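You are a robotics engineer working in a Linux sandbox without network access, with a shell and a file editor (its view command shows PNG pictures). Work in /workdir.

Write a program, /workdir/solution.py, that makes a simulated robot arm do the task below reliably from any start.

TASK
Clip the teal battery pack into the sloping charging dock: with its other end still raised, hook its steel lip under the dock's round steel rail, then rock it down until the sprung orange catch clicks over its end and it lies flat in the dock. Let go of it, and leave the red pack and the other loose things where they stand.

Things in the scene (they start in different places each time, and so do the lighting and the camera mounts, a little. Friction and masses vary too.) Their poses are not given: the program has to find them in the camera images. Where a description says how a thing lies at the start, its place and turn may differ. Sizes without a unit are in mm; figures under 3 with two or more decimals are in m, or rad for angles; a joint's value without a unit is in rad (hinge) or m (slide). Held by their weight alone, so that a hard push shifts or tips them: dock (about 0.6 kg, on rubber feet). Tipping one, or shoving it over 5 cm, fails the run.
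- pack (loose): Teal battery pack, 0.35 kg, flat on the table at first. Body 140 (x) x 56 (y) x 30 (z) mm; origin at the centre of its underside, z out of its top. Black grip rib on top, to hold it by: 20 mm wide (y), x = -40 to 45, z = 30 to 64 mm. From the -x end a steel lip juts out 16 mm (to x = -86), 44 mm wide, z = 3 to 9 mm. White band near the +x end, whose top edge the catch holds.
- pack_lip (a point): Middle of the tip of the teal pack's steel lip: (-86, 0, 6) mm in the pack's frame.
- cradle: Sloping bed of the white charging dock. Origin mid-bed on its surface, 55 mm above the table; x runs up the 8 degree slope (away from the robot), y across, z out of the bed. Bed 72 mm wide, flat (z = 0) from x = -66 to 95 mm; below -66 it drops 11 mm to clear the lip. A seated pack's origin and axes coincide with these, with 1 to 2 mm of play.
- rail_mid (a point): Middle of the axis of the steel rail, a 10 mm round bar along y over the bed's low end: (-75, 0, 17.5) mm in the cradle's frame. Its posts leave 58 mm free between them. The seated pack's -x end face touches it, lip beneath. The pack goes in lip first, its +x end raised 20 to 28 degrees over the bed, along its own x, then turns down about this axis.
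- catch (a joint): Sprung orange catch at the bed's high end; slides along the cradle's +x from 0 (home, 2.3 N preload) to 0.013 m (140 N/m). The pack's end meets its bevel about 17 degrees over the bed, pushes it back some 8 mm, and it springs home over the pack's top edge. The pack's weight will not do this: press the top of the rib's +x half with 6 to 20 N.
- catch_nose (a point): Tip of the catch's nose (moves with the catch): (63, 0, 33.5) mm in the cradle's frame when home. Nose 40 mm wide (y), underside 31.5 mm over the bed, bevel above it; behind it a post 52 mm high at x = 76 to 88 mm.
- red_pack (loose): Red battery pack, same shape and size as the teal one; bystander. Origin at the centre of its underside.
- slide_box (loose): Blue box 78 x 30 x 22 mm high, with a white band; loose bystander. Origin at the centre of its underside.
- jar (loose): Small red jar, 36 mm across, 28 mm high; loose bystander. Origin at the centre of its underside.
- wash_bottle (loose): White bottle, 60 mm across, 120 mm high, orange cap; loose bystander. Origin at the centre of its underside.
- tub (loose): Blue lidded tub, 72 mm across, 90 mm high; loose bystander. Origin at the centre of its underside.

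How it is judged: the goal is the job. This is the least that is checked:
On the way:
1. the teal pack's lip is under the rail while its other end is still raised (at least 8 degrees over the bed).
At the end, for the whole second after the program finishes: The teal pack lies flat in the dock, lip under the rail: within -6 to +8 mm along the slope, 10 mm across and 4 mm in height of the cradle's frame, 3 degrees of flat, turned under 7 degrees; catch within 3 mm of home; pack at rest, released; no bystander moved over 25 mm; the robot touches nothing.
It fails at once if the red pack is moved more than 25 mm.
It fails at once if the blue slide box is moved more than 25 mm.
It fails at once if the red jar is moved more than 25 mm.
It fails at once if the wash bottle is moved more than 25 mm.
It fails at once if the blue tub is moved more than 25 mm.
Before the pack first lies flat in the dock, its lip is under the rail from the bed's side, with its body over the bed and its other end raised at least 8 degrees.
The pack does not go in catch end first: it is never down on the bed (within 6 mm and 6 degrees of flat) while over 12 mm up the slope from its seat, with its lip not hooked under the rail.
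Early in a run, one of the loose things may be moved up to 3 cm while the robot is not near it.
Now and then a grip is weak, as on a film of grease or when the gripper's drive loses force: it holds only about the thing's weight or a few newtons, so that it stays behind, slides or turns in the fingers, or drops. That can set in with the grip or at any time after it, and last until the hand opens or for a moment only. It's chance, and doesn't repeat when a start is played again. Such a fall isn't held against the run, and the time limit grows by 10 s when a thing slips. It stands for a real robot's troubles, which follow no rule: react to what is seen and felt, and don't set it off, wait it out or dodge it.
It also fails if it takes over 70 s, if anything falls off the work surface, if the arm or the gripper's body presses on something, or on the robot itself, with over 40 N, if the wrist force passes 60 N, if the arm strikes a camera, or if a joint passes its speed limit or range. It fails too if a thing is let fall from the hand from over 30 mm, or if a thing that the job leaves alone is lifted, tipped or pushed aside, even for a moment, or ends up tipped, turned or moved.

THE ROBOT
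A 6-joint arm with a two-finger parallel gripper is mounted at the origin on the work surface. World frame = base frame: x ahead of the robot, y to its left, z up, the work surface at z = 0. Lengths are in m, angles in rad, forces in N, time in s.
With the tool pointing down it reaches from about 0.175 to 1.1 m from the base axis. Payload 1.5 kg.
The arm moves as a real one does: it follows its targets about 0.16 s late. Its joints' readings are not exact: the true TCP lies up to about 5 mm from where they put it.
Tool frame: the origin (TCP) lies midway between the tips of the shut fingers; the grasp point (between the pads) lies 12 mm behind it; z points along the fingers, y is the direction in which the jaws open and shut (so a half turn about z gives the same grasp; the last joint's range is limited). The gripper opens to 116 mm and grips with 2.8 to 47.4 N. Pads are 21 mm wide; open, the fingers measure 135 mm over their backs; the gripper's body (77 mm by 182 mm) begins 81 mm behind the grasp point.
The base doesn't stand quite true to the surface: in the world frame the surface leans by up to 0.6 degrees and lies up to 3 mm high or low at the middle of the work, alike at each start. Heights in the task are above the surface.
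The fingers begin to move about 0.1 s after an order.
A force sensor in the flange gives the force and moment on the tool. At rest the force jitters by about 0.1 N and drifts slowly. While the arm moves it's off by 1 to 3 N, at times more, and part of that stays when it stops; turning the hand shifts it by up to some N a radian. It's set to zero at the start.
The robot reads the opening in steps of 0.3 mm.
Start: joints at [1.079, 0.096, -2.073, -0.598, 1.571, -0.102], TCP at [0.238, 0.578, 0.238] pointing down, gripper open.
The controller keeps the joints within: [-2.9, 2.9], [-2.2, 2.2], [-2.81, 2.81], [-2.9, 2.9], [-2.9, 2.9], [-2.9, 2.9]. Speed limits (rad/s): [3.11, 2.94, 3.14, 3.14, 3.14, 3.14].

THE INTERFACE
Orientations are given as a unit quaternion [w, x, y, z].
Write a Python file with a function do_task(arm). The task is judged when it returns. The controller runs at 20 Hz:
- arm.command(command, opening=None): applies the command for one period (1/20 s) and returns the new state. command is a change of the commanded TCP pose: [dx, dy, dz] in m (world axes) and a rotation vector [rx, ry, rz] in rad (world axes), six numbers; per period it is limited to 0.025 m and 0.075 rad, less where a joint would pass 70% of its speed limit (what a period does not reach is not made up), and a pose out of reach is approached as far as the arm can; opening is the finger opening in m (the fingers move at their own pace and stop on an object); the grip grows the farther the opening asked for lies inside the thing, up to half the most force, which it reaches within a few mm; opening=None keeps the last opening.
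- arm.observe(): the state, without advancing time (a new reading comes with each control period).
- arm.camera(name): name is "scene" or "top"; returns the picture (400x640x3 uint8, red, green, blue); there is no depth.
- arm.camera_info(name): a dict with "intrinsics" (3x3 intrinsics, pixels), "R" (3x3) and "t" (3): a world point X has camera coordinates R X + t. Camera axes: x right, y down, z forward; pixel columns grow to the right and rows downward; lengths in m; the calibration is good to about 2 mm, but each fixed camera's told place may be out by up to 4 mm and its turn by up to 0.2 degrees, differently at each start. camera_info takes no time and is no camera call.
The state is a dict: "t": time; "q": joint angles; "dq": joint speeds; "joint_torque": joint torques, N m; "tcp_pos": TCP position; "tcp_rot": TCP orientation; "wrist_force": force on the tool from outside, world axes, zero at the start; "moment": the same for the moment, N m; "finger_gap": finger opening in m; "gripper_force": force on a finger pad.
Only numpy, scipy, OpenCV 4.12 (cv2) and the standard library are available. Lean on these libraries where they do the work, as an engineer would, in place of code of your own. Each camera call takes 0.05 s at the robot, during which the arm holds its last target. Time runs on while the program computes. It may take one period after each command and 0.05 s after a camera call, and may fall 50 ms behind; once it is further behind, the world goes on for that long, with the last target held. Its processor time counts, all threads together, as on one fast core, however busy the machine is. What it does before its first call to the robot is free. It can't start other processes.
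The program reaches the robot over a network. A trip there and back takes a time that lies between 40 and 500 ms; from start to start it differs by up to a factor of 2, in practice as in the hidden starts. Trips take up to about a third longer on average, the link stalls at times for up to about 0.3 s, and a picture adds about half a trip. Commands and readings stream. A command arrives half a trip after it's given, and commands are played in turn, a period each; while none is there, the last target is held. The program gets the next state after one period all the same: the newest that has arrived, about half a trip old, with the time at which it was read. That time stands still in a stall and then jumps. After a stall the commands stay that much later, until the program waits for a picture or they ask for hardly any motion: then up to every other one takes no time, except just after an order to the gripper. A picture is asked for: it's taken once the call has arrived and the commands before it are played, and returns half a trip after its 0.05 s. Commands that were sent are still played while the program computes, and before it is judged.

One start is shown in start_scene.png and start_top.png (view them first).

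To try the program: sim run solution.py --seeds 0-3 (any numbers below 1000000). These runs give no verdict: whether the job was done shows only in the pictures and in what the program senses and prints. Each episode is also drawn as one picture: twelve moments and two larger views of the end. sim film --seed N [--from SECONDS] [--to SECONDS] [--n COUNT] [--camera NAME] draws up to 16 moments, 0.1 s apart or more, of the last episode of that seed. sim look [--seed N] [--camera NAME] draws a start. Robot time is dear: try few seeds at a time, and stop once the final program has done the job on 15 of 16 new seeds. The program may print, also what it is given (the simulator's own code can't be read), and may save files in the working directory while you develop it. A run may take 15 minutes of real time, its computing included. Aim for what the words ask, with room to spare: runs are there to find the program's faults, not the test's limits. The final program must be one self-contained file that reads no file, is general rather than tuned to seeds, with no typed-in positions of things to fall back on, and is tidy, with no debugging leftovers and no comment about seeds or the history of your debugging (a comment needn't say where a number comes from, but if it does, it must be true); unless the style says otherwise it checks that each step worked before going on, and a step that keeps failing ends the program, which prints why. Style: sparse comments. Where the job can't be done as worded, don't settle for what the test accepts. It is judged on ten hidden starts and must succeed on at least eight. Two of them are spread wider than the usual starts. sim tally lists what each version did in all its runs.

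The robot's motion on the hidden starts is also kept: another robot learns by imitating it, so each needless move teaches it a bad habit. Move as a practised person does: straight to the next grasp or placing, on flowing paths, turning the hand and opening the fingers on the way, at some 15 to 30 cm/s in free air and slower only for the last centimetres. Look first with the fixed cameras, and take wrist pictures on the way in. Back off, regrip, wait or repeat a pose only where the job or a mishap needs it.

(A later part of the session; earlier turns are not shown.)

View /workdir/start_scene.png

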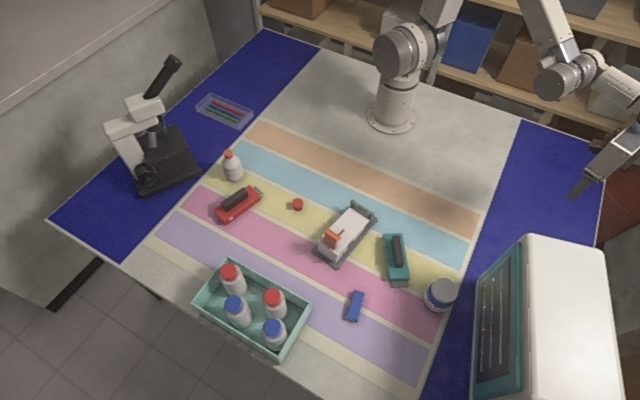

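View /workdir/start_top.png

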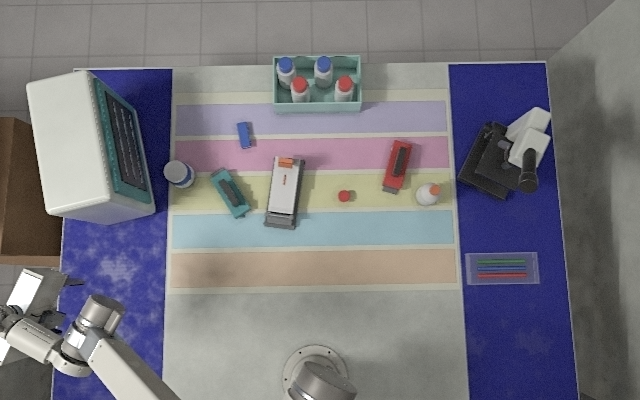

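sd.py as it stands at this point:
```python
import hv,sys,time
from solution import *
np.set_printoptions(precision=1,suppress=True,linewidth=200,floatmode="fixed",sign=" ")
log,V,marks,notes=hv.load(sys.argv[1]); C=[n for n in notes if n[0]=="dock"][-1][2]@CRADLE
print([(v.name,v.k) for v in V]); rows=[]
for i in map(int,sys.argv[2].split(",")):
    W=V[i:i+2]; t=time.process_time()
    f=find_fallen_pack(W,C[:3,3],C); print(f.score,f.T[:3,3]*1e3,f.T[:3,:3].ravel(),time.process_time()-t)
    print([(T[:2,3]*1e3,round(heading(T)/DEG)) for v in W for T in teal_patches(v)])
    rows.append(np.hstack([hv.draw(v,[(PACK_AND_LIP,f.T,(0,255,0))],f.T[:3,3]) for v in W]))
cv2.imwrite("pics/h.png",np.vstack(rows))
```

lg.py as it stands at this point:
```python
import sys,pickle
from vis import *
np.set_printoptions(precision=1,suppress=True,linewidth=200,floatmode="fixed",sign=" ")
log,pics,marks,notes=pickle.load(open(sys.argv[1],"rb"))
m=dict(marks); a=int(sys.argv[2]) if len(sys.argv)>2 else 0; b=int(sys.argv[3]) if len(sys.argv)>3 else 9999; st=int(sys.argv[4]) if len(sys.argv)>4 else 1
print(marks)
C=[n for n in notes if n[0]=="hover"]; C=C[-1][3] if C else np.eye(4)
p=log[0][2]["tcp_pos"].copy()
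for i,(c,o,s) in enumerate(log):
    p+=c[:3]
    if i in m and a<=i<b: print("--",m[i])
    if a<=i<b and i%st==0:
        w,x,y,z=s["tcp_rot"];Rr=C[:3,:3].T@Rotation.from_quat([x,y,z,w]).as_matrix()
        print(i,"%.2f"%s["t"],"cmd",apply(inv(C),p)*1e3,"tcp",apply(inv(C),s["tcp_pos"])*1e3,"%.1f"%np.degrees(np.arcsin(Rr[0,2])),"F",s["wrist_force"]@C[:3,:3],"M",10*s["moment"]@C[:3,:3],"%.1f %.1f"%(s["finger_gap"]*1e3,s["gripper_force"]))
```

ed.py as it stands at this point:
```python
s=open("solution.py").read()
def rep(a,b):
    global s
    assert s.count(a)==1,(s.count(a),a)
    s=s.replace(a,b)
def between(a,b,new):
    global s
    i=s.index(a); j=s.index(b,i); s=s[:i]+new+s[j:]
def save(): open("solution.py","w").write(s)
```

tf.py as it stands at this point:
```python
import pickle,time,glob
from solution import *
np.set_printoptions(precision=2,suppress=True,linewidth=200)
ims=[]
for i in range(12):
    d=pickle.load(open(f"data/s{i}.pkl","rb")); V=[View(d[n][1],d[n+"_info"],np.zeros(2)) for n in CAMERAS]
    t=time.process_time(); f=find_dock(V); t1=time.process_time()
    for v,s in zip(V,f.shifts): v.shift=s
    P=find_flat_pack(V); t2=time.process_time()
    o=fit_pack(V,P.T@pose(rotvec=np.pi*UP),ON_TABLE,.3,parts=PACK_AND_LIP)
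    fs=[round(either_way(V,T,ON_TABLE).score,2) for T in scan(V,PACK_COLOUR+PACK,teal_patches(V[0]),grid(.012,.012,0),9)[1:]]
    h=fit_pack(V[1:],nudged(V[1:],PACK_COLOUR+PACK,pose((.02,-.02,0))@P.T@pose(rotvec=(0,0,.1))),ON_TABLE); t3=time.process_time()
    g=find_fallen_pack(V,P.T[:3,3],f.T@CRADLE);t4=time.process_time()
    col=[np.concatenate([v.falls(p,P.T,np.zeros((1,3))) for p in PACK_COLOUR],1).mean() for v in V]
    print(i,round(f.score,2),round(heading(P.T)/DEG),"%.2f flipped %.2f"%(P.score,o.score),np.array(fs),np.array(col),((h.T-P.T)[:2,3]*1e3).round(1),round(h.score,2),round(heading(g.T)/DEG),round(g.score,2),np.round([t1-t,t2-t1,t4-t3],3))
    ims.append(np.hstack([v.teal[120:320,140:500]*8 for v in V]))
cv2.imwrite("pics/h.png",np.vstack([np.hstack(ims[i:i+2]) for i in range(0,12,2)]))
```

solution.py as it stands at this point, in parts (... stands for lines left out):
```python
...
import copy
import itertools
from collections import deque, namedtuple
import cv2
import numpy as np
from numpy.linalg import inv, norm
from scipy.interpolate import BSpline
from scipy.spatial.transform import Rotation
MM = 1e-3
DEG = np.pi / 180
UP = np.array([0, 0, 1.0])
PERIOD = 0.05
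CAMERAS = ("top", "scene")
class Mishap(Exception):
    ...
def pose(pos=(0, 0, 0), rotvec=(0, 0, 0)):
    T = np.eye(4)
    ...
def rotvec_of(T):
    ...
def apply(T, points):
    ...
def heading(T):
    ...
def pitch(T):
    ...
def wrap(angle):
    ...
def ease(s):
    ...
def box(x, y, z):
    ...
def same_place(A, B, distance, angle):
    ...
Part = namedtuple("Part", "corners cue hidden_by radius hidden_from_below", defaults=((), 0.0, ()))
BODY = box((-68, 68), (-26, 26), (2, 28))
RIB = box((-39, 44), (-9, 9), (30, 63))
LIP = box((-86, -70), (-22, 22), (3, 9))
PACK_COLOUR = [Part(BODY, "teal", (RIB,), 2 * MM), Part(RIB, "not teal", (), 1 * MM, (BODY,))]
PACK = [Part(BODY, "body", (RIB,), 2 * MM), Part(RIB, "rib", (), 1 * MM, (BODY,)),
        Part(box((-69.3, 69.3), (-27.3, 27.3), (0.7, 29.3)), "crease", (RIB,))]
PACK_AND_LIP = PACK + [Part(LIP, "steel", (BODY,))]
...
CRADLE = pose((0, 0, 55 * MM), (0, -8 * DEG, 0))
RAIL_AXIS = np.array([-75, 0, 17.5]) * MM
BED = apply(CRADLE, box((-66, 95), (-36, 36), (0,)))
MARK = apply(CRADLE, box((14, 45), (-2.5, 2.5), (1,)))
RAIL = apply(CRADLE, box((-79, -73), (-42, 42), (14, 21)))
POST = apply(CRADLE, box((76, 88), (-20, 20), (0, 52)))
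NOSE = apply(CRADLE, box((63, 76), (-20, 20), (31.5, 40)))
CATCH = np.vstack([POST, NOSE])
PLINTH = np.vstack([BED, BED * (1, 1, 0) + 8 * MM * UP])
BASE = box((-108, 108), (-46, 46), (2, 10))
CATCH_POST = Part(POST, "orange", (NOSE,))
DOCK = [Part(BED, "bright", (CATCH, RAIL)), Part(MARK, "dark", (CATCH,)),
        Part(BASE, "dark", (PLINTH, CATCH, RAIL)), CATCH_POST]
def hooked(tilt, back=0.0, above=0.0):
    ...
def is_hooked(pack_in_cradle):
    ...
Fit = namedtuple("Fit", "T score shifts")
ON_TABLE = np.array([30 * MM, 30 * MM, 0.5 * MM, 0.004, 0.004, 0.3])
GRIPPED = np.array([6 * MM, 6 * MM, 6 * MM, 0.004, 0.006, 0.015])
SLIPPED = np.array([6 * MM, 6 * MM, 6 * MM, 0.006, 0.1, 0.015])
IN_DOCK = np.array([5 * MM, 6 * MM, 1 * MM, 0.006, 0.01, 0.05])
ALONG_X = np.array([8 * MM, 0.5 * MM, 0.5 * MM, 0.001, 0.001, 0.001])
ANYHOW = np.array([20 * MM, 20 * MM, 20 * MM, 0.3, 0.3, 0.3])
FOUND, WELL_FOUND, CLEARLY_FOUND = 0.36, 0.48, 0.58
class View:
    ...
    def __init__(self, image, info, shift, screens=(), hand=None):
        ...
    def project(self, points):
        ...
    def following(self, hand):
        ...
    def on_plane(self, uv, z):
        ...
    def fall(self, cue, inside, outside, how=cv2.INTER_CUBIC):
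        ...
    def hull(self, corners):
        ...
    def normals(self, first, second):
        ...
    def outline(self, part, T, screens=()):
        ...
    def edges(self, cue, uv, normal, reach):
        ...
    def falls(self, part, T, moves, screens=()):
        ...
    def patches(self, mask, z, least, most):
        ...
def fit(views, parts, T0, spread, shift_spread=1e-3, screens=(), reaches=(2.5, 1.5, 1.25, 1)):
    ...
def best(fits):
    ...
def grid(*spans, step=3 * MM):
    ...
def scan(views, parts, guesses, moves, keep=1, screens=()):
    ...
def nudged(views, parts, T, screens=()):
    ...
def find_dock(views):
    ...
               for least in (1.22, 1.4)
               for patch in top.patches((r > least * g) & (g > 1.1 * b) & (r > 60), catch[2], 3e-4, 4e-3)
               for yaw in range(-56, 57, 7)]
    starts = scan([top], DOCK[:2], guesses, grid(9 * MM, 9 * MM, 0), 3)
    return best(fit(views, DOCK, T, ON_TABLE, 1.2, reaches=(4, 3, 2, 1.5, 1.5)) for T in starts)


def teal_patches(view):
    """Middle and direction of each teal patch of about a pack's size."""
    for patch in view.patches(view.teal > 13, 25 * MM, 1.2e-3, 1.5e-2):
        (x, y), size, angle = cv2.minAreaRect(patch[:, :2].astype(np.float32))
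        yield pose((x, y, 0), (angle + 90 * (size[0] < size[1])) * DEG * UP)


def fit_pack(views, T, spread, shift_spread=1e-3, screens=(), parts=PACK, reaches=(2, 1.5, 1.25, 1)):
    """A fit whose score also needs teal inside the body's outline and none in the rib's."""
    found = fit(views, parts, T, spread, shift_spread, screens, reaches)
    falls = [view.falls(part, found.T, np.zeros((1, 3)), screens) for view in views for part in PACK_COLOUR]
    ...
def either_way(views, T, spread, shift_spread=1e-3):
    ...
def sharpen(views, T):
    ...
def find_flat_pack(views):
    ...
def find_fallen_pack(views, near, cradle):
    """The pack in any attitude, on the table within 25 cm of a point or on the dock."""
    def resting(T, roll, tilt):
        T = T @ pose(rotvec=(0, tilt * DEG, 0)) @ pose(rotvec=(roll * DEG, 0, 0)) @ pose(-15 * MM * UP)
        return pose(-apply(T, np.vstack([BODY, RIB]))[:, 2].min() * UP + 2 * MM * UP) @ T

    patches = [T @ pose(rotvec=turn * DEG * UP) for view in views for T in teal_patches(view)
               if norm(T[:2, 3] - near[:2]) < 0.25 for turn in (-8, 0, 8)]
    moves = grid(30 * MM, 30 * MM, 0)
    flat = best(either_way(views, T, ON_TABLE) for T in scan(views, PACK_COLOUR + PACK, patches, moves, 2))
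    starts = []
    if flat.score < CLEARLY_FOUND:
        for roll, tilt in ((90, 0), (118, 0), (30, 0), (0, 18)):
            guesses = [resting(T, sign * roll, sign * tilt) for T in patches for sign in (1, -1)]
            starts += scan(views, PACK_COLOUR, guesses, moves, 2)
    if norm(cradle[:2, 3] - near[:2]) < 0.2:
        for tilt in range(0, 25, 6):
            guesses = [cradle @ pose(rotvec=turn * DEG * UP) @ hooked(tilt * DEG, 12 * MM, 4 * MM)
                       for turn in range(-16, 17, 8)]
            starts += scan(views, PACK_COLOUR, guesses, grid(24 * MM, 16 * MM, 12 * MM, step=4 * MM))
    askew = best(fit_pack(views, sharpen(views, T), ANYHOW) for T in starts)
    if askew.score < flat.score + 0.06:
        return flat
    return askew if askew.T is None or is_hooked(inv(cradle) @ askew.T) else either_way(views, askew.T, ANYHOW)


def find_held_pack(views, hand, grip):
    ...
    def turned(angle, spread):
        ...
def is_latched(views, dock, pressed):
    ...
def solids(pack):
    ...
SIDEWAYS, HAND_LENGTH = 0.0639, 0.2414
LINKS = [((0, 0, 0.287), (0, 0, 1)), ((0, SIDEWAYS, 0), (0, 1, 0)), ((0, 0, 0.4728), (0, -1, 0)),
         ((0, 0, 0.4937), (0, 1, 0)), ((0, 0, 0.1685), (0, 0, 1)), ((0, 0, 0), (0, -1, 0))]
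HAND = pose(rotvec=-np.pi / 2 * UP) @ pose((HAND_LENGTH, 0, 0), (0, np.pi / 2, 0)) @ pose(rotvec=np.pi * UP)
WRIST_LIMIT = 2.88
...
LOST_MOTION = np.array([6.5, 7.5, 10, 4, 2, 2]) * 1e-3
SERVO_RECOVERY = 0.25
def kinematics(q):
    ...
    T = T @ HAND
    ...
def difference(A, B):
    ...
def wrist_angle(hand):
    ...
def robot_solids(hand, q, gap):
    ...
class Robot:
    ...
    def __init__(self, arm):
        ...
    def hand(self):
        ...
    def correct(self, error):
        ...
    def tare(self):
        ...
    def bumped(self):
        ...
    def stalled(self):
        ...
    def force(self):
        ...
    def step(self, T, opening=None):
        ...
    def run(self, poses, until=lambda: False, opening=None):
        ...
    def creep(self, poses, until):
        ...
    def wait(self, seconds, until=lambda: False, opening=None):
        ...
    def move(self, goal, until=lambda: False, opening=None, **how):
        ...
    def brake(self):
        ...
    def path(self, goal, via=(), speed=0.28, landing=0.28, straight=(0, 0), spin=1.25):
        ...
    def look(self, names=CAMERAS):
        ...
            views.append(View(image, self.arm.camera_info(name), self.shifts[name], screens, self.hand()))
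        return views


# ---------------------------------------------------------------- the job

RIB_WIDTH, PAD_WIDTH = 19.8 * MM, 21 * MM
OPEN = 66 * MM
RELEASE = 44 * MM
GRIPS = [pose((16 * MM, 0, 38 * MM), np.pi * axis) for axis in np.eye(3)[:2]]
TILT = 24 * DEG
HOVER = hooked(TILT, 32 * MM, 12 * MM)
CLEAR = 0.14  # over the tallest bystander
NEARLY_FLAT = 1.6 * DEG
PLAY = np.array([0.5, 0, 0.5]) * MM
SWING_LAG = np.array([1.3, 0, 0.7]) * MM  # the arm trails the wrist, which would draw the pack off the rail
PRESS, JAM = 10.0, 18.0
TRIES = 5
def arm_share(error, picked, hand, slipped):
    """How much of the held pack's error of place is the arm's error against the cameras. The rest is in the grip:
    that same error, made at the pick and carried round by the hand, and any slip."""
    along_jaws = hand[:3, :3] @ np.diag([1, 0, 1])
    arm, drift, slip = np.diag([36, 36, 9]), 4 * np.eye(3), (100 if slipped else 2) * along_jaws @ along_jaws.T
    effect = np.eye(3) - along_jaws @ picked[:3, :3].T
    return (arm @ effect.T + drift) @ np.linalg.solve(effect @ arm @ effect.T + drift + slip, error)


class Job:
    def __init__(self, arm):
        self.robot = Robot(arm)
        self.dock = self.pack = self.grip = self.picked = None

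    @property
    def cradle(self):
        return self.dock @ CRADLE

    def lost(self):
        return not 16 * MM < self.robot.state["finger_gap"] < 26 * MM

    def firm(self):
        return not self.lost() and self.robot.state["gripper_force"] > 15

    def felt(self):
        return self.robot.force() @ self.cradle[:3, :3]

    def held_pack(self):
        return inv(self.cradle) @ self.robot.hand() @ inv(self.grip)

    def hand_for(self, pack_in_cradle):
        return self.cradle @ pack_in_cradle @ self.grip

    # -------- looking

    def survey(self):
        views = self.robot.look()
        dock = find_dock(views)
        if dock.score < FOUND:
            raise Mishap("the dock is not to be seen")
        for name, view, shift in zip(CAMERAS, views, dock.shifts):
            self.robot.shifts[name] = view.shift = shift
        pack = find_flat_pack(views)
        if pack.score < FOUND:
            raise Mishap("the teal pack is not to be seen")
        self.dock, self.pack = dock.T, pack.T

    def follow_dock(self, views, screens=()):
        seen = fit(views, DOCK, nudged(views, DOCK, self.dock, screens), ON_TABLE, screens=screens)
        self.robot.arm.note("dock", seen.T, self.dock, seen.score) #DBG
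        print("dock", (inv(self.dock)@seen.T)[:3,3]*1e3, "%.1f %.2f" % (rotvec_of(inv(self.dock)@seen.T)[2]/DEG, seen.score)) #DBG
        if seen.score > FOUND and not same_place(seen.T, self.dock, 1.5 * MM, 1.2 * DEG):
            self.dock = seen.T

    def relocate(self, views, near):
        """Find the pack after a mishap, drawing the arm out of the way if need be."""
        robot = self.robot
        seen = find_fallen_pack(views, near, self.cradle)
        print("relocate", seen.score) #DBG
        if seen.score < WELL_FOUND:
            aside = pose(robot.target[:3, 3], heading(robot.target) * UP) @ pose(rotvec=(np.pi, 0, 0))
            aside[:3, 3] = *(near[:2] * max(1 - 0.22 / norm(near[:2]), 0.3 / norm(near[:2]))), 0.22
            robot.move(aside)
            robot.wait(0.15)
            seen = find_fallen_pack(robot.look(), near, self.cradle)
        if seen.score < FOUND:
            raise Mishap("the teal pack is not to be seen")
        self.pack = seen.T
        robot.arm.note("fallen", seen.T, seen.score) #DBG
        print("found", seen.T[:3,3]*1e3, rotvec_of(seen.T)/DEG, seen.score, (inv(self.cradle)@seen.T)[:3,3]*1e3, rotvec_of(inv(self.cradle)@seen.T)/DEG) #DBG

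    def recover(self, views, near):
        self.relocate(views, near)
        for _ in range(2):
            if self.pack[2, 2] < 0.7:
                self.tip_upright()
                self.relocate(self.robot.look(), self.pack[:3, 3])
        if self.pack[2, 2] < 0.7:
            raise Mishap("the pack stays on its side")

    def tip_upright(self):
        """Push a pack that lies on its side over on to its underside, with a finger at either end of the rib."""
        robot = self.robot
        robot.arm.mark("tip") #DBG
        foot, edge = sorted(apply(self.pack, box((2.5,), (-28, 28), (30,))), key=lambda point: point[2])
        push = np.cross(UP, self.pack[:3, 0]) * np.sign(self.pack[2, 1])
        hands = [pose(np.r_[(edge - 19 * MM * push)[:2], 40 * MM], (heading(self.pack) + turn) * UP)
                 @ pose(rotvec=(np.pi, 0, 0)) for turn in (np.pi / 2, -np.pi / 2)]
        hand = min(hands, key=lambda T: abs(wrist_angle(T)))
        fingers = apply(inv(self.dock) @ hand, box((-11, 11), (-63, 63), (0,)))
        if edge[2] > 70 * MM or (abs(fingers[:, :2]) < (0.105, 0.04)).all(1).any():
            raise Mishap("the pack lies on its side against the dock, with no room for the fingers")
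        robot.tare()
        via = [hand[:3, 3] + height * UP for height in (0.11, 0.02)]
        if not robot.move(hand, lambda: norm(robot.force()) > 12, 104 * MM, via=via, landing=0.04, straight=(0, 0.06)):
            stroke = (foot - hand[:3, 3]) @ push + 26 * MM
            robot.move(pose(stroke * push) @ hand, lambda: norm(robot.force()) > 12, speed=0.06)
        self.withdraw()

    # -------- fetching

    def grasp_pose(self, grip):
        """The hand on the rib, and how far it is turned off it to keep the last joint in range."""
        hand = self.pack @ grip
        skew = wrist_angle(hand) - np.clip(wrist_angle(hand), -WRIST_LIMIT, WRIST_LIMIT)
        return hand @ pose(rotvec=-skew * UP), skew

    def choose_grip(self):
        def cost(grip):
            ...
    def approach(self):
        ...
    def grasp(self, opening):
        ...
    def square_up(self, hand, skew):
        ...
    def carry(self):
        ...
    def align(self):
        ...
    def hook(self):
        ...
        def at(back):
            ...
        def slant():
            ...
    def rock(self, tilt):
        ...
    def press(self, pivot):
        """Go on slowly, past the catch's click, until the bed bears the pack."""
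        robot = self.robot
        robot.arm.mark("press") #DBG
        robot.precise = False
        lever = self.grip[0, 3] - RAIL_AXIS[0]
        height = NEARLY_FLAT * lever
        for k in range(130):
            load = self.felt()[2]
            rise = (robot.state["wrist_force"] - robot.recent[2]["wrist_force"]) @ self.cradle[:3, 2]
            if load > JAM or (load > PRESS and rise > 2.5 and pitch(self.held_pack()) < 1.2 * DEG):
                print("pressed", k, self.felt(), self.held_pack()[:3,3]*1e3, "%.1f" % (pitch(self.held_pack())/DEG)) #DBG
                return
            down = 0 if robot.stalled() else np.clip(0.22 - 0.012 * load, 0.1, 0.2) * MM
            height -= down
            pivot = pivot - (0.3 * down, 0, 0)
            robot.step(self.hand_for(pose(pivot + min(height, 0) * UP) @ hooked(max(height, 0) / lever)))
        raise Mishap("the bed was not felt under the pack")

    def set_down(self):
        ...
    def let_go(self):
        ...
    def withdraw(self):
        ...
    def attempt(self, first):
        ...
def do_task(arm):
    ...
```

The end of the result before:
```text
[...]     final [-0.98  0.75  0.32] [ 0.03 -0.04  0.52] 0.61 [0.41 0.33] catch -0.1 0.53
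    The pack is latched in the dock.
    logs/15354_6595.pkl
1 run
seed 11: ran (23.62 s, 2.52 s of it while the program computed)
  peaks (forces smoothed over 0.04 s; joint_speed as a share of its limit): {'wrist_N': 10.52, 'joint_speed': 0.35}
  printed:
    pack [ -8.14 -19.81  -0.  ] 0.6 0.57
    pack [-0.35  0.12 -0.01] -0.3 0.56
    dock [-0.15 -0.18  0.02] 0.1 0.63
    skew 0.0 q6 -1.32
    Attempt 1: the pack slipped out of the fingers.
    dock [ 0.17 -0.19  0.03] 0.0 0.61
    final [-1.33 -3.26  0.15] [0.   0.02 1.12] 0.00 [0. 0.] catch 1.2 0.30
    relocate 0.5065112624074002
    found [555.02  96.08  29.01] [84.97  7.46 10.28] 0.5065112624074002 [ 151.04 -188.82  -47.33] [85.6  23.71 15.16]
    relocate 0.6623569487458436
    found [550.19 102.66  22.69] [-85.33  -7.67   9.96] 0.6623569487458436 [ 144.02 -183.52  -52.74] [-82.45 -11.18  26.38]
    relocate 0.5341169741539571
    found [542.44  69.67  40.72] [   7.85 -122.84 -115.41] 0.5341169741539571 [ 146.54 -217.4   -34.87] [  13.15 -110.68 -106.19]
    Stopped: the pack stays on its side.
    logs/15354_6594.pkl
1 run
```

```bash
cd /workdir && python sd.py logs/15354_6594.pkl 4,6,8; python lg.py logs/15354_6594.pkl 160 400 4;  python lg.py logs/15354_6595.pkl 380 480 3; ls -t pics | head -4
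```

View /workdir/pics/h.png

```text
[('top', 0), ('scene', 0), ('scene', 70), ('scene', 70), ('top', 181), ('scene', 181), ('top', 267), ('scene', 267), ('top', 332), ('scene', 332)]
[(0, 'approach'), (70, 'grasp'), (91, 'close'), (101, 'carry'), (154, 'release'), (181, 'tip'), (267, 'tip')]
160 9.90 cmd [ 480.6  212.7  202.6] tcp [ 478.7  206.1  197.0] 28.9 F [-3.2  0.8 -0.6] M [ 0.9  3.5  0.3] 4.0 0.0
164 10.10 cmd [ 480.6  212.7  202.6] tcp [ 479.7  210.0  199.8] 29.3 F [-2.2  1.8 -0.6] M [ 0.4  3.3  0.1] 28.7 0.0
168 10.30 cmd [ 473.2  213.5  214.4] tcp [ 480.7  211.6  202.1] 29.5 F [-1.8  0.8 -0.3] M [ 0.4  3.4  0.1] 43.6 0.0
172 10.48 cmd [ 448.0  210.4  238.4] tcp [ 480.1  212.6  203.8] 29.5 F [-1.6  1.4 -1.5] M [ 0.3  3.5  0.2] 43.9 0.0
176 10.68 cmd [ 422.1  200.8  245.9] tcp [ 472.5  215.2  224.0] 29.8 F [-1.6  1.8 -0.2] M [ 0.6  3.0  0.3] 43.9 0.0
180 10.90 cmd [ 419.8  199.8  245.9] tcp [ 444.7  210.3  248.5] 30.2 F [-2.4  1.9 -1.1] M [ 0.3  3.4  0.1] 43.9 0.0
-- tip
184 12.67 cmd [ 433.1  186.3  237.2] tcp [ 420.1  200.2  246.8] 29.6 F [-1.7  0.7 -0.9] M [ 0.3  3.5  0.1] 43.9 0.0
188 12.89 cmd [ 459.0  159.9  219.3] tcp [ 421.9  198.3  245.7] 29.6 F [-2.9  2.1  0.3] M [ 0.7  3.5  0.5] 57.2 0.0
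192 13.09 cmd [ 479.2  139.3  204.6] tcp [ 437.9  176.0  227.0] 27.1 F [-2.7  1.1  0.6] M [ 0.4  3.2  0.2] 83.1 0.0
196 13.29 cmd [ 497.3  120.9  190.7] tcp [ 461.6  152.8  211.3] 22.0 F [-1.9  1.1  0.2] M [ 0.7  2.2  0.1] 102.9 0.0
200 13.49 cmd [ 514.6  103.2  176.3] tcp [ 474.6  139.6  201.8] 18.1 F [-2.6  1.8  0.4] M [ 1.0  2.4  0.2] 104.1 0.0
204 13.69 cmd [ 532.5   85.0  159.8] tcp [ 491.9  123.1  189.4] 12.6 F [-2.0  2.3  0.4] M [ 0.9  1.4  0.2] 104.1 0.0
208 13.86 cmd [ 552.0   65.1  137.8] tcp [ 506.7  108.5  177.8] 8.2 F [-0.6  3.0 -0.3] M [ 0.9  0.9  0.2] 104.1 0.0
212 14.08 cmd [ 566.0   50.8   95.3] tcp [ 526.9   88.4  160.1] 3.5 F [-1.5  3.5  0.5] M [ 0.5  0.3  0.1] 104.1 0.0
216 14.28 cmd [ 566.0   50.8   59.6] tcp [ 545.2   68.8  138.1] 0.7 F [-1.2  3.2  0.3] M [-0.1  0.1  0.0] 104.1 0.0
220 14.47 cmd [ 566.0   50.8   43.6] tcp [ 560.4   53.3  102.2] -0.2 F [ 0.3  2.0  1.0] M [-0.8 -0.6  0.1] 104.1 0.0
224 14.68 cmd [ 566.0   50.8   40.0] tcp [ 563.2   51.7   63.1] -0.4 F [-0.3  2.1  1.0] M [-0.4 -0.1  0.1] 104.1 0.0
228 14.89 cmd [ 565.2   55.2   40.0] tcp [ 564.6   52.0   45.5] -0.2 F [-0.6  2.8  0.5] M [-0.4 -0.1  0.1] 104.1 0.0
232 15.08 cmd [ 562.9   66.3   40.0] tcp [ 565.2   51.7   41.2] -0.1 F [-0.4  2.4  0.8] M [-0.4 -0.0  0.1] 104.1 0.0
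236 15.29 cmd [ 560.6   77.6   40.0] tcp [ 565.5   54.6   41.5] 0.1 F [-0.5  0.6  0.7] M [-2.1  0.9  0.5] 104.1 0.2
240 15.47 cmd [ 558.5   88.1   40.0] tcp [ 565.0   62.2   41.7] 0.1 F [-0.5  0.6  0.4] M [-2.5 -0.4  0.0] 104.1 0.5
244 15.69 cmd [ 558.0   90.3   40.5] tcp [ 563.5   73.3   41.6] 0.1 F [ 0.3  0.6  1.0] M [-2.4 -0.8 -0.0] 104.1 0.5
248 15.89 cmd [ 557.7   90.2   64.3] tcp [ 559.7   84.8   40.4] -0.0 F [ 0.0  0.4  2.1] M [-2.2 -1.0 -0.1] 104.1 0.6
252 16.08 cmd [ 555.4   89.9  103.0] tcp [ 558.1   90.4   40.1] -0.1 F [-0.0  1.6  0.2] M [-1.9 -0.5 -0.0] 104.1 0.4
256 16.27 cmd [ 549.2   88.8  141.3] tcp [ 556.5   90.6   55.5] -0.3 F [ 0.5  1.4 -1.4] M [-1.9 -0.2  0.1] 104.1 0.4
260 16.46 cmd [ 532.2   86.1  174.9] tcp [ 554.9   90.6   89.5] -0.1 F [-1.1  2.5  0.0] M [-0.3 -0.0  0.1] 104.1 0.0
264 16.68 cmd [ 518.5   83.9  180.0] tcp [ 547.3   90.3  131.2] -0.2 F [-0.4  2.5  0.2] M [-0.3 -0.1  0.1] 104.1 0.0
-- tip
268 17.93 cmd [ 519.8   87.2  178.4] tcp [ 518.9   84.4  180.9] 0.0 F [ 0.6  2.3 -0.3] M [-0.3  0.1  0.2] 104.1 0.0
272 18.15 cmd [ 533.9  123.2  155.8] tcp [ 518.8   84.4  180.9] 0.0 F [ 0.4  2.3 -0.4] M [-0.3  0.1  0.2] 104.1 0.0
276 18.35 cmd [ 543.9  148.9  109.3] tcp [ 520.1   94.4  172.8] -0.2 F [-0.7  1.1  0.7] M [-0.9  0.4  0.1] 104.1 0.0
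280 18.54 cmd [ 544.0  149.1   66.1] tcp [ 534.2  127.8  145.9] -0.2 F [-0.1  1.8  2.1] M [ 0.1 -0.2  0.0] 104.1 0.0
284 18.74 cmd [ 544.0  149.1   46.4] tcp [ 542.1  146.0   98.6] -0.2 F [-0.3  2.4  0.5] M [-0.1 -0.3  0.1] 104.1 0.0
288 18.95 cmd [ 544.0  149.1   40.1] tcp [ 545.4  147.6   71.1] -0.1 F [-0.6  2.0  1.4] M [-0.4 -0.1  0.0] 104.1 0.0
292 19.15 cmd [ 544.4  146.8   40.0] tcp [ 545.1  148.2   51.0] -0.0 F [-0.2  3.2  0.3] M [-0.3  0.1  0.1] 104.1 0.0
296 19.35 cmd [ 546.5  136.3   40.0] tcp [ 544.0  149.0   41.7] -0.1 F [-0.8  2.4  0.4] M [-0.3 -0.0  0.1] 104.1 0.0
300 19.54 cmd [ 548.8  124.9   40.0] tcp [ 544.8  148.7   41.7] 0.1 F [-0.9  2.6  0.7] M [ 0.0  0.0  0.1] 104.1 0.0
304 19.75 cmd [ 551.1  113.7   40.0] tcp [ 546.4  137.6   41.0] 0.0 F [-0.5  2.0 -0.2] M [-0.3  0.1  0.0] 104.1 0.1
308 19.94 cmd [ 552.0  109.2   40.0] tcp [ 548.9  124.9   40.7] -0.0 F [-0.1  3.0 -0.4] M [ 0.9  0.2  0.1] 104.1 0.3
312 20.14 cmd [ 551.9  109.2   55.1] tcp [ 551.4  113.8   40.8] 0.0 F [-0.5  3.0 -0.4] M [ 0.7  0.2  0.1] 104.1 0.2
316 20.34 cmd [ 550.2  108.9   93.3] tcp [ 552.2  109.8   40.8] 0.0 F [-0.5  2.7 -0.3] M [-0.8 -0.0  0.2] 104.1 0.0
320 20.53 cmd [ 545.3  107.9  131.8] tcp [ 550.7  109.5   55.0] -0.3 F [-0.6  2.4 -0.6] M [-0.4  0.0  0.1] 104.1 0.0
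324 20.74 cmd [ 532.3  105.3  168.1] tcp [ 548.6  109.3   93.8] -0.1 F [ 0.4  2.4 -0.5] M [-0.3 -0.0  0.1] 104.1 0.0
328 20.94 cmd [ 513.3  101.6  180.0] tcp [ 541.7  108.2  130.8] -0.3 F [-1.2  2.5 -0.1] M [-0.3 -0.0  0.1] 104.1 0.0
[(0, 'approach'), (88, 'grasp'), (109, 'close'), (123, 'carry'), (175, 'release'), (207, 'grasp'), (246, 'close'), (253, 'carry'), (301, 'align'), (305, 'hook'), (356, 'rock'), (392, 'press'), (461, 'release')]
381 22.60 cmd [10.4 -4.1 48.7] tcp [ 5.9 -2.8 58.4] 12.3 F [-2.5 -2.4  4.3] M [-0.4  5.3  0.1] 19.8 23.7
384 22.77 cmd [11.3 -4.2 45.6] tcp [ 8.5 -2.8 54.4] 9.3 F [ 0.1 -0.9  2.5] M [ 1.0  4.9 -0.8] 19.8 23.7
387 22.89 cmd [11.8 -4.4 43.3] tcp [ 9.9 -2.8 51.5] 7.2 F [ 0.3 -0.4  4.1] M [ 1.1  6.1 -0.8] 19.8 23.7
390 23.06 cmd [11.7 -4.7 41.7] tcp [11.4 -2.9 48.2] 4.9 F [-0.2 -0.5  4.2] M [ 1.2  5.3 -0.6] 19.8 23.7
-- press
393 23.22 cmd [11.5 -4.8 41.0] tcp [12.5 -3.1 45.5] 3.2 F [ 0.8  0.1  5.0] M [ 3.1  3.8 -0.9] 19.8 23.7
396 23.36 cmd [11.5 -4.8 40.6] tcp [13.1 -3.4 44.1] 2.3 F [ 1.5  0.6  4.7] M [ 4.4  1.8 -0.9] 19.8 23.7
399 23.52 cmd [11.5 -4.8 40.2] tcp [13.3 -3.5 43.5] 2.0 F [ 3.0  0.5  6.1] M [ 4.6 -0.8 -1.1] 19.8 23.7
402 23.66 cmd [11.5 -4.8 39.9] tcp [13.4 -3.5 43.1] 1.7 F [ 3.6 -0.3  6.6] M [ 4.1 -1.7 -1.0] 19.8 23.7
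405 23.81 cmd [11.5 -4.8 39.6] tcp [13.6 -3.5 42.8] 1.5 F [ 4.4 -0.1  5.9] M [ 3.6 -2.5 -0.9] 19.8 23.7
408 23.96 cmd [11.5 -4.8 39.2] tcp [13.7 -3.5 42.4] 1.2 F [ 4.4 -0.3  6.7] M [ 3.1 -2.6 -0.8] 19.8 23.7
411 24.11 cmd [11.4 -4.8 38.9] tcp [13.8 -3.5 42.1] 1.0 F [ 4.7 -0.3  6.9] M [ 2.8 -3.2 -0.8] 19.8 23.7
414 24.26 cmd [11.3 -4.8 38.6] tcp [13.9 -3.5 41.8] 0.8 F [ 4.4 -0.3  7.2] M [ 2.5 -3.8 -0.6] 19.8 23.7
417 24.40 cmd [11.3 -4.8 38.2] tcp [14.0 -3.5 41.6] 0.6 F [ 3.6 -0.4  7.7] M [ 2.3 -3.7 -0.5] 19.8 23.7
420 24.57 cmd [11.2 -4.8 37.9] tcp [14.0 -3.5 41.5] 0.6 F [ 3.8 -0.3  7.6] M [ 1.9 -3.4 -0.5] 19.8 23.7
423 24.70 cmd [11.1 -4.8 37.6] tcp [14.0 -3.5 41.5] 0.6 F [ 3.8 -0.6  7.4] M [ 1.8 -3.5 -0.5] 19.8 23.7
426 24.86 cmd [11.0 -4.8 37.3] tcp [14.0 -3.5 41.5] 0.6 F [ 4.0 -0.6  7.4] M [ 1.8 -3.5 -0.5] 19.8 23.7
429 25.01 cmd [10.9 -4.8 37.0] tcp [14.0 -3.5 41.5] 0.6 F [ 4.2 -0.9  7.1] M [ 1.7 -3.6 -0.5] 19.8 23.7
432 25.17 cmd [10.8 -4.8 36.7] tcp [14.0 -3.5 41.5] 0.6 F [ 4.0 -0.6  7.6] M [ 1.7 -3.6 -0.5] 19.8 23.7
435 25.32 cmd [10.7 -4.8 36.4] tcp [14.0 -3.5 41.5] 0.6 F [ 4.1 -0.5  7.3] M [ 1.7 -3.5 -0.5] 19.8 23.7
438 25.45 cmd [10.6 -4.8 36.1] tcp [14.0 -3.5 41.5] 0.6 F [ 4.3 -0.8  7.6] M [ 1.7 -3.5 -0.5] 19.8 23.7
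441 25.62 cmd [10.5 -4.8 35.8] tcp [14.1 -3.5 41.2] 0.6 F [ 7.1 -0.8  8.7] M [ 1.5 -9.7 -0.7] 19.8 23.7
444 25.76 cmd [10.4 -4.8 35.5] tcp [14.2 -3.5 41.0] 0.6 F [ 7.4 -1.3  8.9] M [  0.1 -10.3  -0.4] 19.8 23.7
447 25.89 cmd [10.3 -4.8 35.2] tcp [14.2 -3.5 40.8] 0.6 F [ 7.7 -1.6  8.8] M [ -0.7 -11.1  -0.3] 19.8 23.7
450 26.07 cmd [10.3 -4.8 34.9] tcp [14.3 -3.4 40.6] 0.6 F [ 8.3 -1.9  9.3] M [ -1.6 -11.8  -0.2] 19.8 23.7
453 26.20 cmd [10.2 -4.8 34.6] tcp [14.4 -3.4 40.4] 0.7 F [ 8.7 -2.2  9.2] M [ -2.3 -12.9  -0.1] 19.8 23.7
456 26.36 cmd [10.1 -4.8 34.2] tcp [14.1 -3.4 39.8] 0.6 F [ 7.4 -0.6  6.2] M [ 1.4 -9.3 -0.7] 19.8 23.7
459 26.49 cmd [10.0 -4.8 33.9] tcp [14.0 -3.5 39.6] 0.6 F [ 5.3 -1.9 11.0] M [-1.5 -3.9 -0.7] 19.8 23.7
-- release
462 26.67 cmd [ 9.1 -4.9 35.4] tcp [14.1 -3.4 39.5] 0.6 F [-1.3 -5.2 20.2] M [-8.6  8.5 -0.8] 19.8 23.7
465 26.81 cmd [ 8.4 -5.0 36.0] tcp [14.2 -3.3 39.5] 0.6 F [-4.6 -6.5 25.8] M [-12.0  16.1  -0.6] 19.8 23.7
468 26.94 cmd [ 8.0 -5.1 35.8] tcp [14.0 -3.3 39.3] 0.6 F [ 2.1 -1.3  1.6] M [ 0.5  0.4 -0.5] 24.4 0.0
471 27.12 cmd [ 7.7 -5.1 42.9] tcp [13.1 -3.8 38.6] 0.4 F [ 0.9 -1.6  1.4] M [ 0.5  0.7 -0.5] 42.3 0.0
474 27.25 cmd [ 6.4 -6.1 67.8] tcp [11.1 -4.8 37.5] 0.2 F [ 0.9 -1.1  1.0] M [ 0.2  1.0 -0.4] 43.9 0.0
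477 27.41 cmd [ 2.2 -9.2 94.8] tcp [ 8.1 -6.6 37.7] -0.2 F [ 1.0 -0.8 -0.0] M [ 0.1  0.9 -0.4] 43.9 0.0
film_52_15.png
film_51_11.png
film_53_12.png
h.png
Traceback (most recent call last):
  File "/workdir/sd.py", line 8, in <module>
    f=find_fallen_pack(W,C[:3,3],C); print(f.score,f.T[:3,3]*1e3,f.T[:3,:3].ravel(),time.process_time()-t)
                                                   ~~~^^^^^^
TypeError: 'NoneType' object is not subscriptable
```

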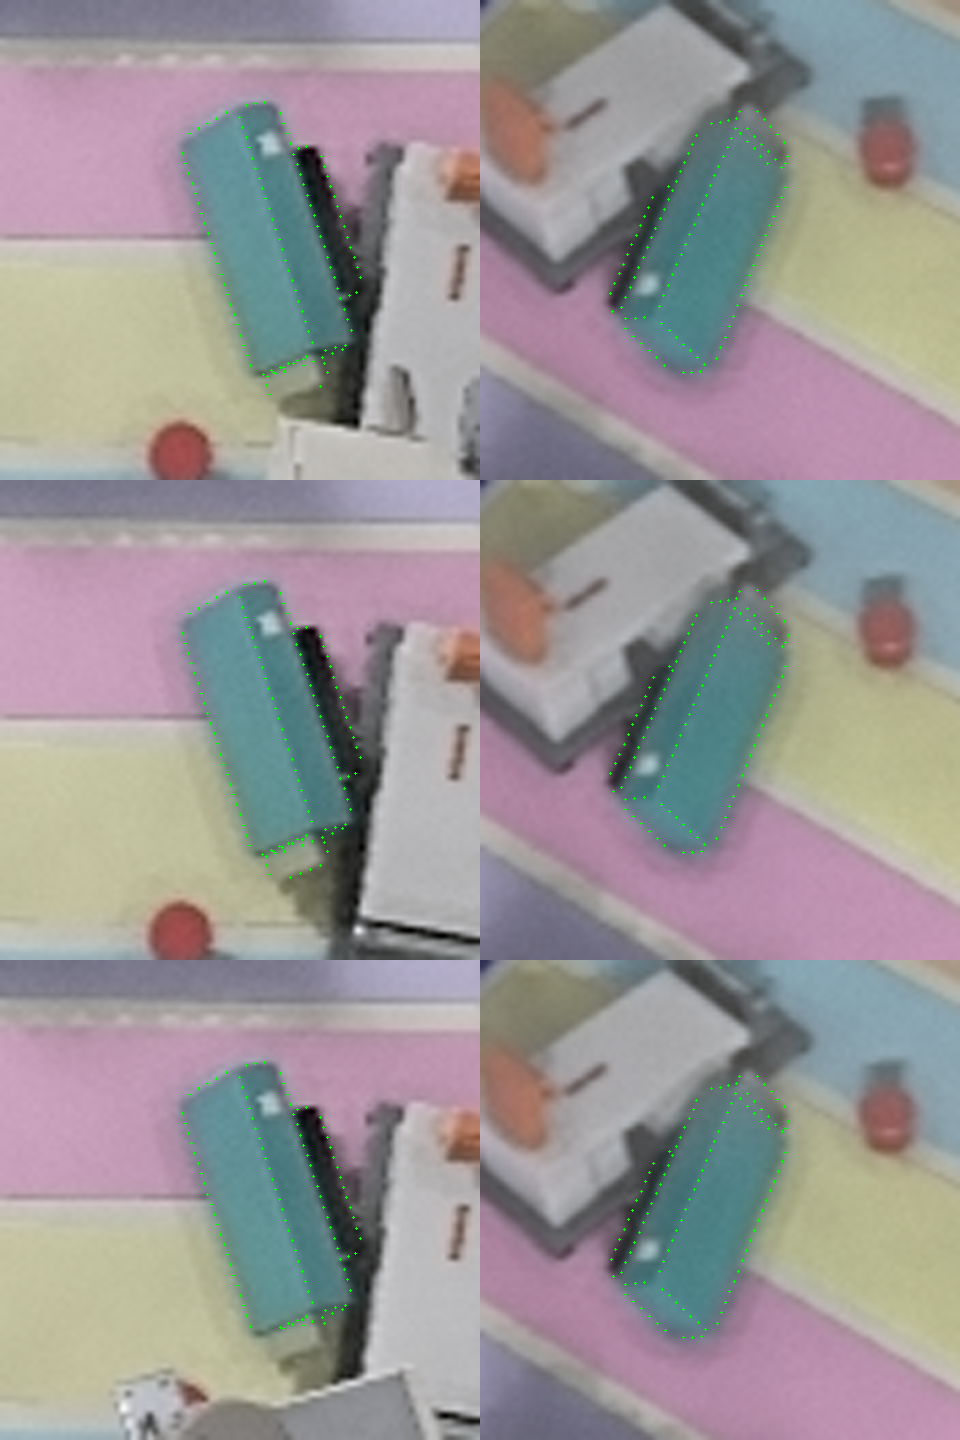

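```bash
cd /workdir && sed -i 's/f=find_fallen_pack(W,C\[:3,3\],C)/f=find_fallen_pack(W,W[0].hand[:3,3],C)/' sd.py && python sd.py logs/15354_6594.pkl 4,6,8; sim film --seed 11 --from 14.8 --to 16.6 --n 12 --camera scene
```

View /workdir/pics/h.png

```text
[('top', 0), ('scene', 0), ('scene', 70), ('scene', 70), ('top', 181), ('scene', 181), ('top', 267), ('scene', 267), ('top', 332), ('scene', 332)]
0.5065112624074002 [ 555.0   96.1   29.0] [ 1.0 -0.0  0.2  0.2  0.1 -1.0  0.0  1.0  0.1] 0.9417982629999999
[(array([882.3, -48.4]), 89), (array([ 882.4,   83.2]), 0), (array([ 685.1,  603.6]), 25), (array([ 559.0,   85.5]), 11), (array([ 316.9, -546.9]), 90), (array([ 328.6, -537.4]), 88), (array([ 544.1,   79.1]), 11), (array([ 546.6,  567.6]), 4)]
0.6623569487458436 [ 550.2  102.7   22.7] [ 1.0 -0.0 -0.2  0.2  0.1  1.0 -0.0 -1.0  0.1] 0.421754392
[(array([882.3, -48.4]), 89), (array([ 882.4,   83.2]), 0), (array([ 685.1,  603.2]), 25), (array([ 318.4, -545.6]), 90), (array([ 329.0, -537.3]), 90), (array([ 540.9,  114.4]), 12)]
0.5341169741539571 [ 542.4   69.7   40.7] [-1.0  0.1 -0.2 -0.2  0.1  1.0  0.1  1.0 -0.1] 0.563941002
[(array([882.3, -48.4]), 89), (array([ 882.4,   83.2]), 0), (array([ 685.0,  603.5]), 25), (array([ 557.9,   89.5]), 10), (array([ 318.4, -546.9]), 90), (array([ 328.8, -537.3]), 90), (array([ 545.9,   84.1]), 10), (array([ 546.5,  566.9]), 4)]
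picture: /workdir/pics/part_6_11.png
```

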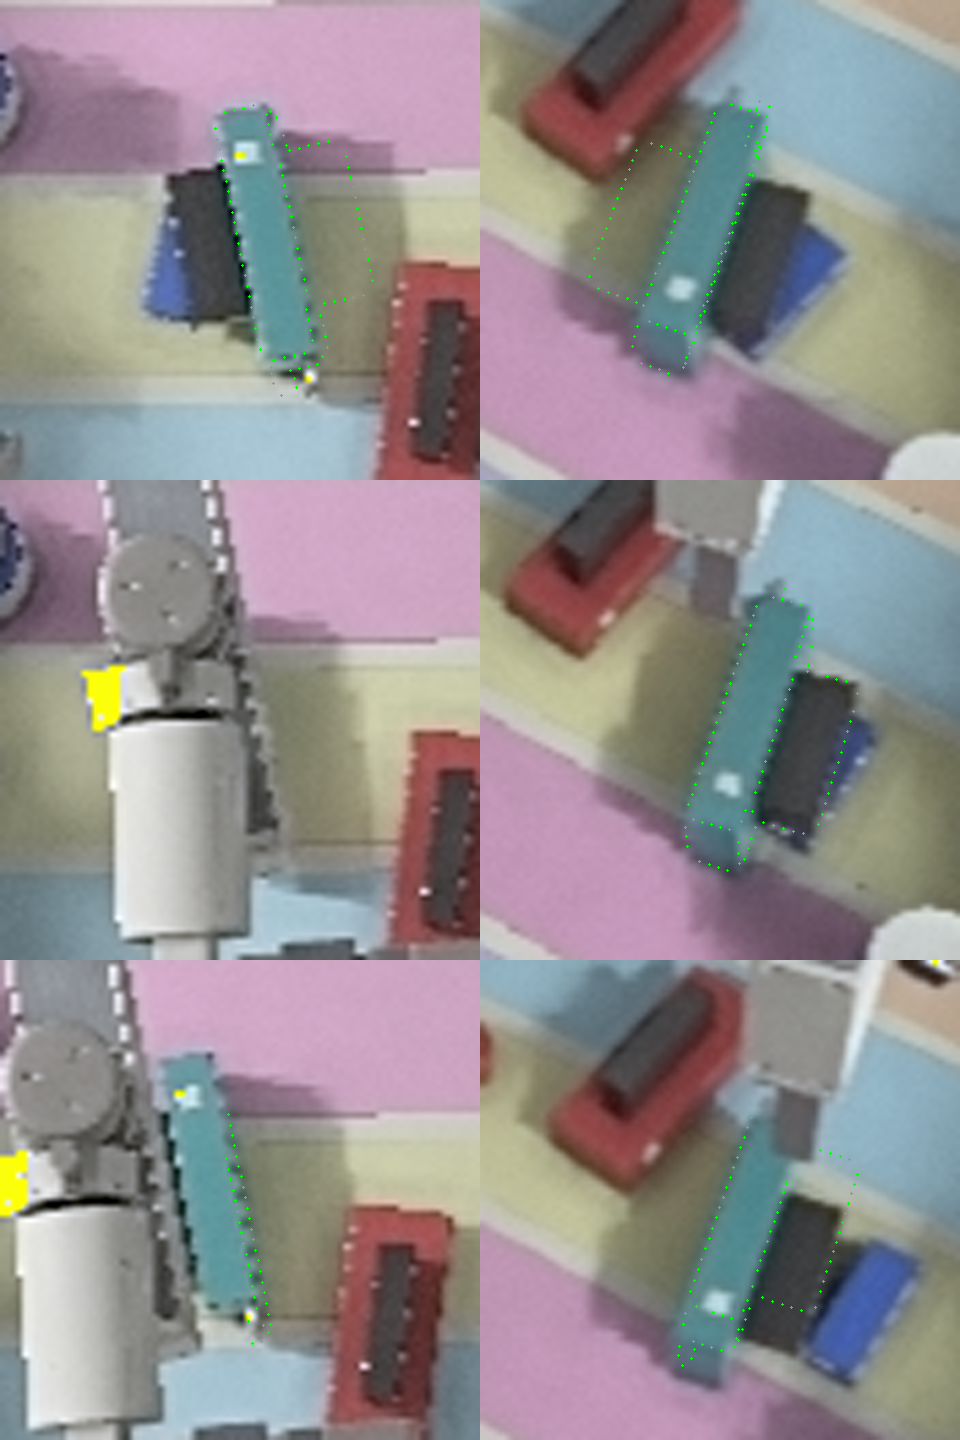

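```bash
cd /workdir && cat > e6.py <<'E'
from ed import *
rep('''        for roll, tilt in ((90, 0), (118, 0), (30, 0), (0, 18)):
            guesses = [resting(T, sign * roll, sign * tilt) for T in patches for sign in (1, -1)]
            starts += scan(views, PACK_COLOUR, guesses, moves, 2)
''','''        for (roll, tilt), sign in itertools.product(((90, 0), (118, 0), (30, 0), (0, 18)), (1, -1)):
            starts += scan(views, PACK_COLOUR, [resting(T, sign * roll, sign * tilt) for T in patches], moves)
''')
rep('''def teal_patches(view):
    """Middle and direction of each teal patch of about a pack's size."""
    for patch in view.patches(view.teal > 13, 25 * MM, 1.2e-3, 1.5e-2):
        (x, y), size, angle = cv2.minAreaRect(patch[:, :2].astype(np.float32))
        yield pose((x, y, 0), (angle + 90 * (size[0] < size[1])) * DEG * UP)
''','''def teal_patches(view):
    """Middle and direction, away from the robot, of each teal patch of about a pack's size."""
    for patch in view.patches(view.teal > 13, 25 * MM, 1.2e-3, 1.5e-2):
        (x, y), size, angle = cv2.minAreaRect(patch[:, :2].astype(np.float32))
        yield pose((x, y, 0), ((angle + 90 * (size[0] >= size[1])) % 180 - 90) * DEG * UP)
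''')
between("    def recover(self","    # -------- fetching",'''    def recover(self, views, near):
        self.relocate(views, near)
        for _ in range(2):
            if self.pack[2, 2] < 0.7:
                self.roll_upright()
                self.relocate(self.robot.look(), self.pack[:3, 3])
        if self.pack[2, 2] < 0.7:
            raise Mishap("the pack stays on its side")

    def roll_upright(self):
        """Grip a pack that lies on its side by the ends of its rib, and roll it past its tipping point."""
        robot = self.robot
        robot.arm.mark("tip") #DBG
        side = np.sign(self.pack[2, 1])
        roll = side * (np.arccos(self.pack[2, 2]) - 38 * DEG) * self.pack[:3, 0]
        rib, foot = apply(self.pack, np.array([(2.5, 0, 50), (0, -28 * side, 0)]) * MM)
        hand = min((pose(rib, roll / 2) @ pose(rotvec=(heading(self.pack) + turn) * UP) @ pose(rotvec=(np.pi, 0, 0))
                    for turn in (np.pi / 2, -np.pi / 2)), key=lambda T: abs(wrist_angle(T)))
        rolled = pose((*foot[:2], 4 * MM), -roll) @ pose(-foot) @ hand
        fingers = apply(inv(self.dock) @ hand, box((-11, 11), (-65, 0, 65), (0, -60)))
        if rib[2] > 45 * MM or (abs(fingers) < (0.1, 0.04, 0.07)).all(1).any():
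            raise Mishap("the pack lies on its side against the dock, with no room for the fingers")
        robot.tare()
        via = [np.r_[apply(hand, -0.09 * UP)[:2], CLEAR], apply(hand, -0.03 * UP)]
        if not robot.move(hand, lambda: norm(robot.force()) > 12, WIDE, via=via, landing=0.04, straight=(0, 0.06)):
            robot.wait(0.2)
            if robot.wait(1.2, lambda: robot.state["gripper_force"] > 15, 75 * MM):
                robot.move(rolled, lambda: norm(robot.force()) > 20, via=[rib + 0.035 * UP], spin=0.8)
                robot.wait(0.2)
        robot.wait(0.6, opening=WIDE)
        self.withdraw()

''')
rep("OPEN = 66 * MM\nRELEASE = 44 * MM\n","WIDE, OPEN, RELEASE = 108 * MM, 66 * MM, 44 * MM\n")
rep('''        height = NEARLY_FLAT * lever
''','''        turning = (NEARLY_FLAT + 1.2 * DEG) * lever
''')
rep('''            height -= down
''','''            turning -= down
''')
rep('''pose(pivot + min(height, 0) * UP) @ hooked(max(height, 0) / lever)''','''pose(pivot + min(turning, 0) * UP) @ hooked(max(turning, 0) / lever - 1.2 * DEG)''')
save()
E
python e6.py; python sd.py logs/15354_6594.pkl 4,6,8 | grep -v array; python sd.py logs/15206_3409.pkl 8 | grep -v array; python tf.py | tail -14
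```

```text
[('top', 0), ('scene', 0), ('scene', 70), ('scene', 70), ('top', 181), ('scene', 181), ('top', 267), ('scene', 267), ('top', 332), ('scene', 332)]
0.6526602721822177 [ 560.4   69.4   29.9] [ 1.0  0.0 -0.2  0.2  0.0  1.0  0.0 -1.0  0.0] 0.9239929090000001
0.6623569487458436 [ 550.2  102.7   22.7] [ 1.0 -0.0 -0.2  0.2  0.1  1.0 -0.0 -1.0  0.1] 0.4106913269999999
0.5341169741539571 [ 542.4   69.7   40.7] [-1.0  0.1 -0.2 -0.2  0.1  1.0  0.1  1.0 -0.1] 0.561288625
[('top', 0), ('scene', 0), ('scene', 69), ('scene', 69), ('top', 169), ('scene', 169), ('top', 302), ('scene', 302), ('top', 325), ('scene', 325), ('top', 421), ('scene', 421), ('top', 442), ('scene', 442), ('top', 535), ('scene', 535), ('top', 556), ('scene', 556), ('top', 650), ('scene', 650), ('top', 671), ('scene', 671), ('top', 764), ('scene', 764), ('top', 785), ('scene', 785)]
0.6345646289829694 [ 595.9 -175.9   41.0] [ 1.0  0.1  0.3  0.3 -0.5 -0.8  0.0  0.9 -0.5] 0.653134273
0 0.75 174 0.59 flipped 0.51 [0.27 0.14 0.16 0.06] [16.97 11.52] [-0.9 -1. ] 0.53 174 0.56 [0.13 0.09 0.39]
1 0.82 -159 0.73 flipped 0.66 [0.19 0.1 ] [15.96 14.63] [0.1 0.1] 0.71 -159 0.73 [0.14 0.07 0.3 ]
2 0.72 19 0.68 flipped 0.59 [0.35 0.18 0.16 0.06] [19.73 17.13] [0.9 0.1] 0.62 19 0.67 [0.16 0.08 0.31]
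3 0.76 73 0.70 flipped 0.63 [0.29 0.2  0.15 0.07] [11.52 10.59] [ 0.5 -0.6] 0.68 72 0.68 [0.12 0.08 0.1 ]
4 0.71 52 0.58 flipped 0.51 [0.32 0.16 0.16 0.04] [12.52 12.05] [1.5 0.3] 0.56 53 0.53 [0.13 0.08 0.54]
5 0.66 -73 0.66 flipped 0.60 [0.29 0.22 0.18 0.06] [12.52 13.46] [-1.9  0.1] 0.68 -73 0.67 [0.15 0.09 0.4 ]
6 0.73 129 0.60 flipped 0.54 [0.21 0.24 0.07 0.05 0.05] [6.6  6.97] [ 0.2 -0.3] 0.58 129 0.6 [0.11 0.09 0.14]
7 0.73 -171 0.61 flipped 0.54 [0.26 0.18 0.18 0.05] [18.95 12.66] [ 0.5 -0.1] 0.45 -171 0.61 [0.16 0.08 0.1 ]
8 0.72 132 0.65 flipped 0.58 [0.18 0.26 0.15 0.05] [19.94 13.57] [0.4 0.9] 0.69 132 0.64 [0.12 0.08 0.1 ]
9 0.71 170 0.69 flipped 0.63 [0.35 0.14 0.15 0.06] [18.5  11.24] [-1.4 -0.6] 0.69 170 0.68 [0.12 0.08 0.1 ]
10 0.68 -90 0.65 flipped 0.57 [0.29 0.14 0.16 0.03] [15.53  9.59] [-0.6 -0.1] 0.65 -89 0.64 [0.12 0.08 0.1 ]
11 0.68 42 0.68 flipped 0.60 [0.34 0.18 0.18 0.04] [12.62 17.03] [1.4 0.5] 0.58 42 0.65 [0.13 0.08 0.1 ]
[ WARN:0@7.451] global loadsave.cpp:1063 imwrite_ Unsupported depth image for selected encoder is fallbacked to CV_8U.
```

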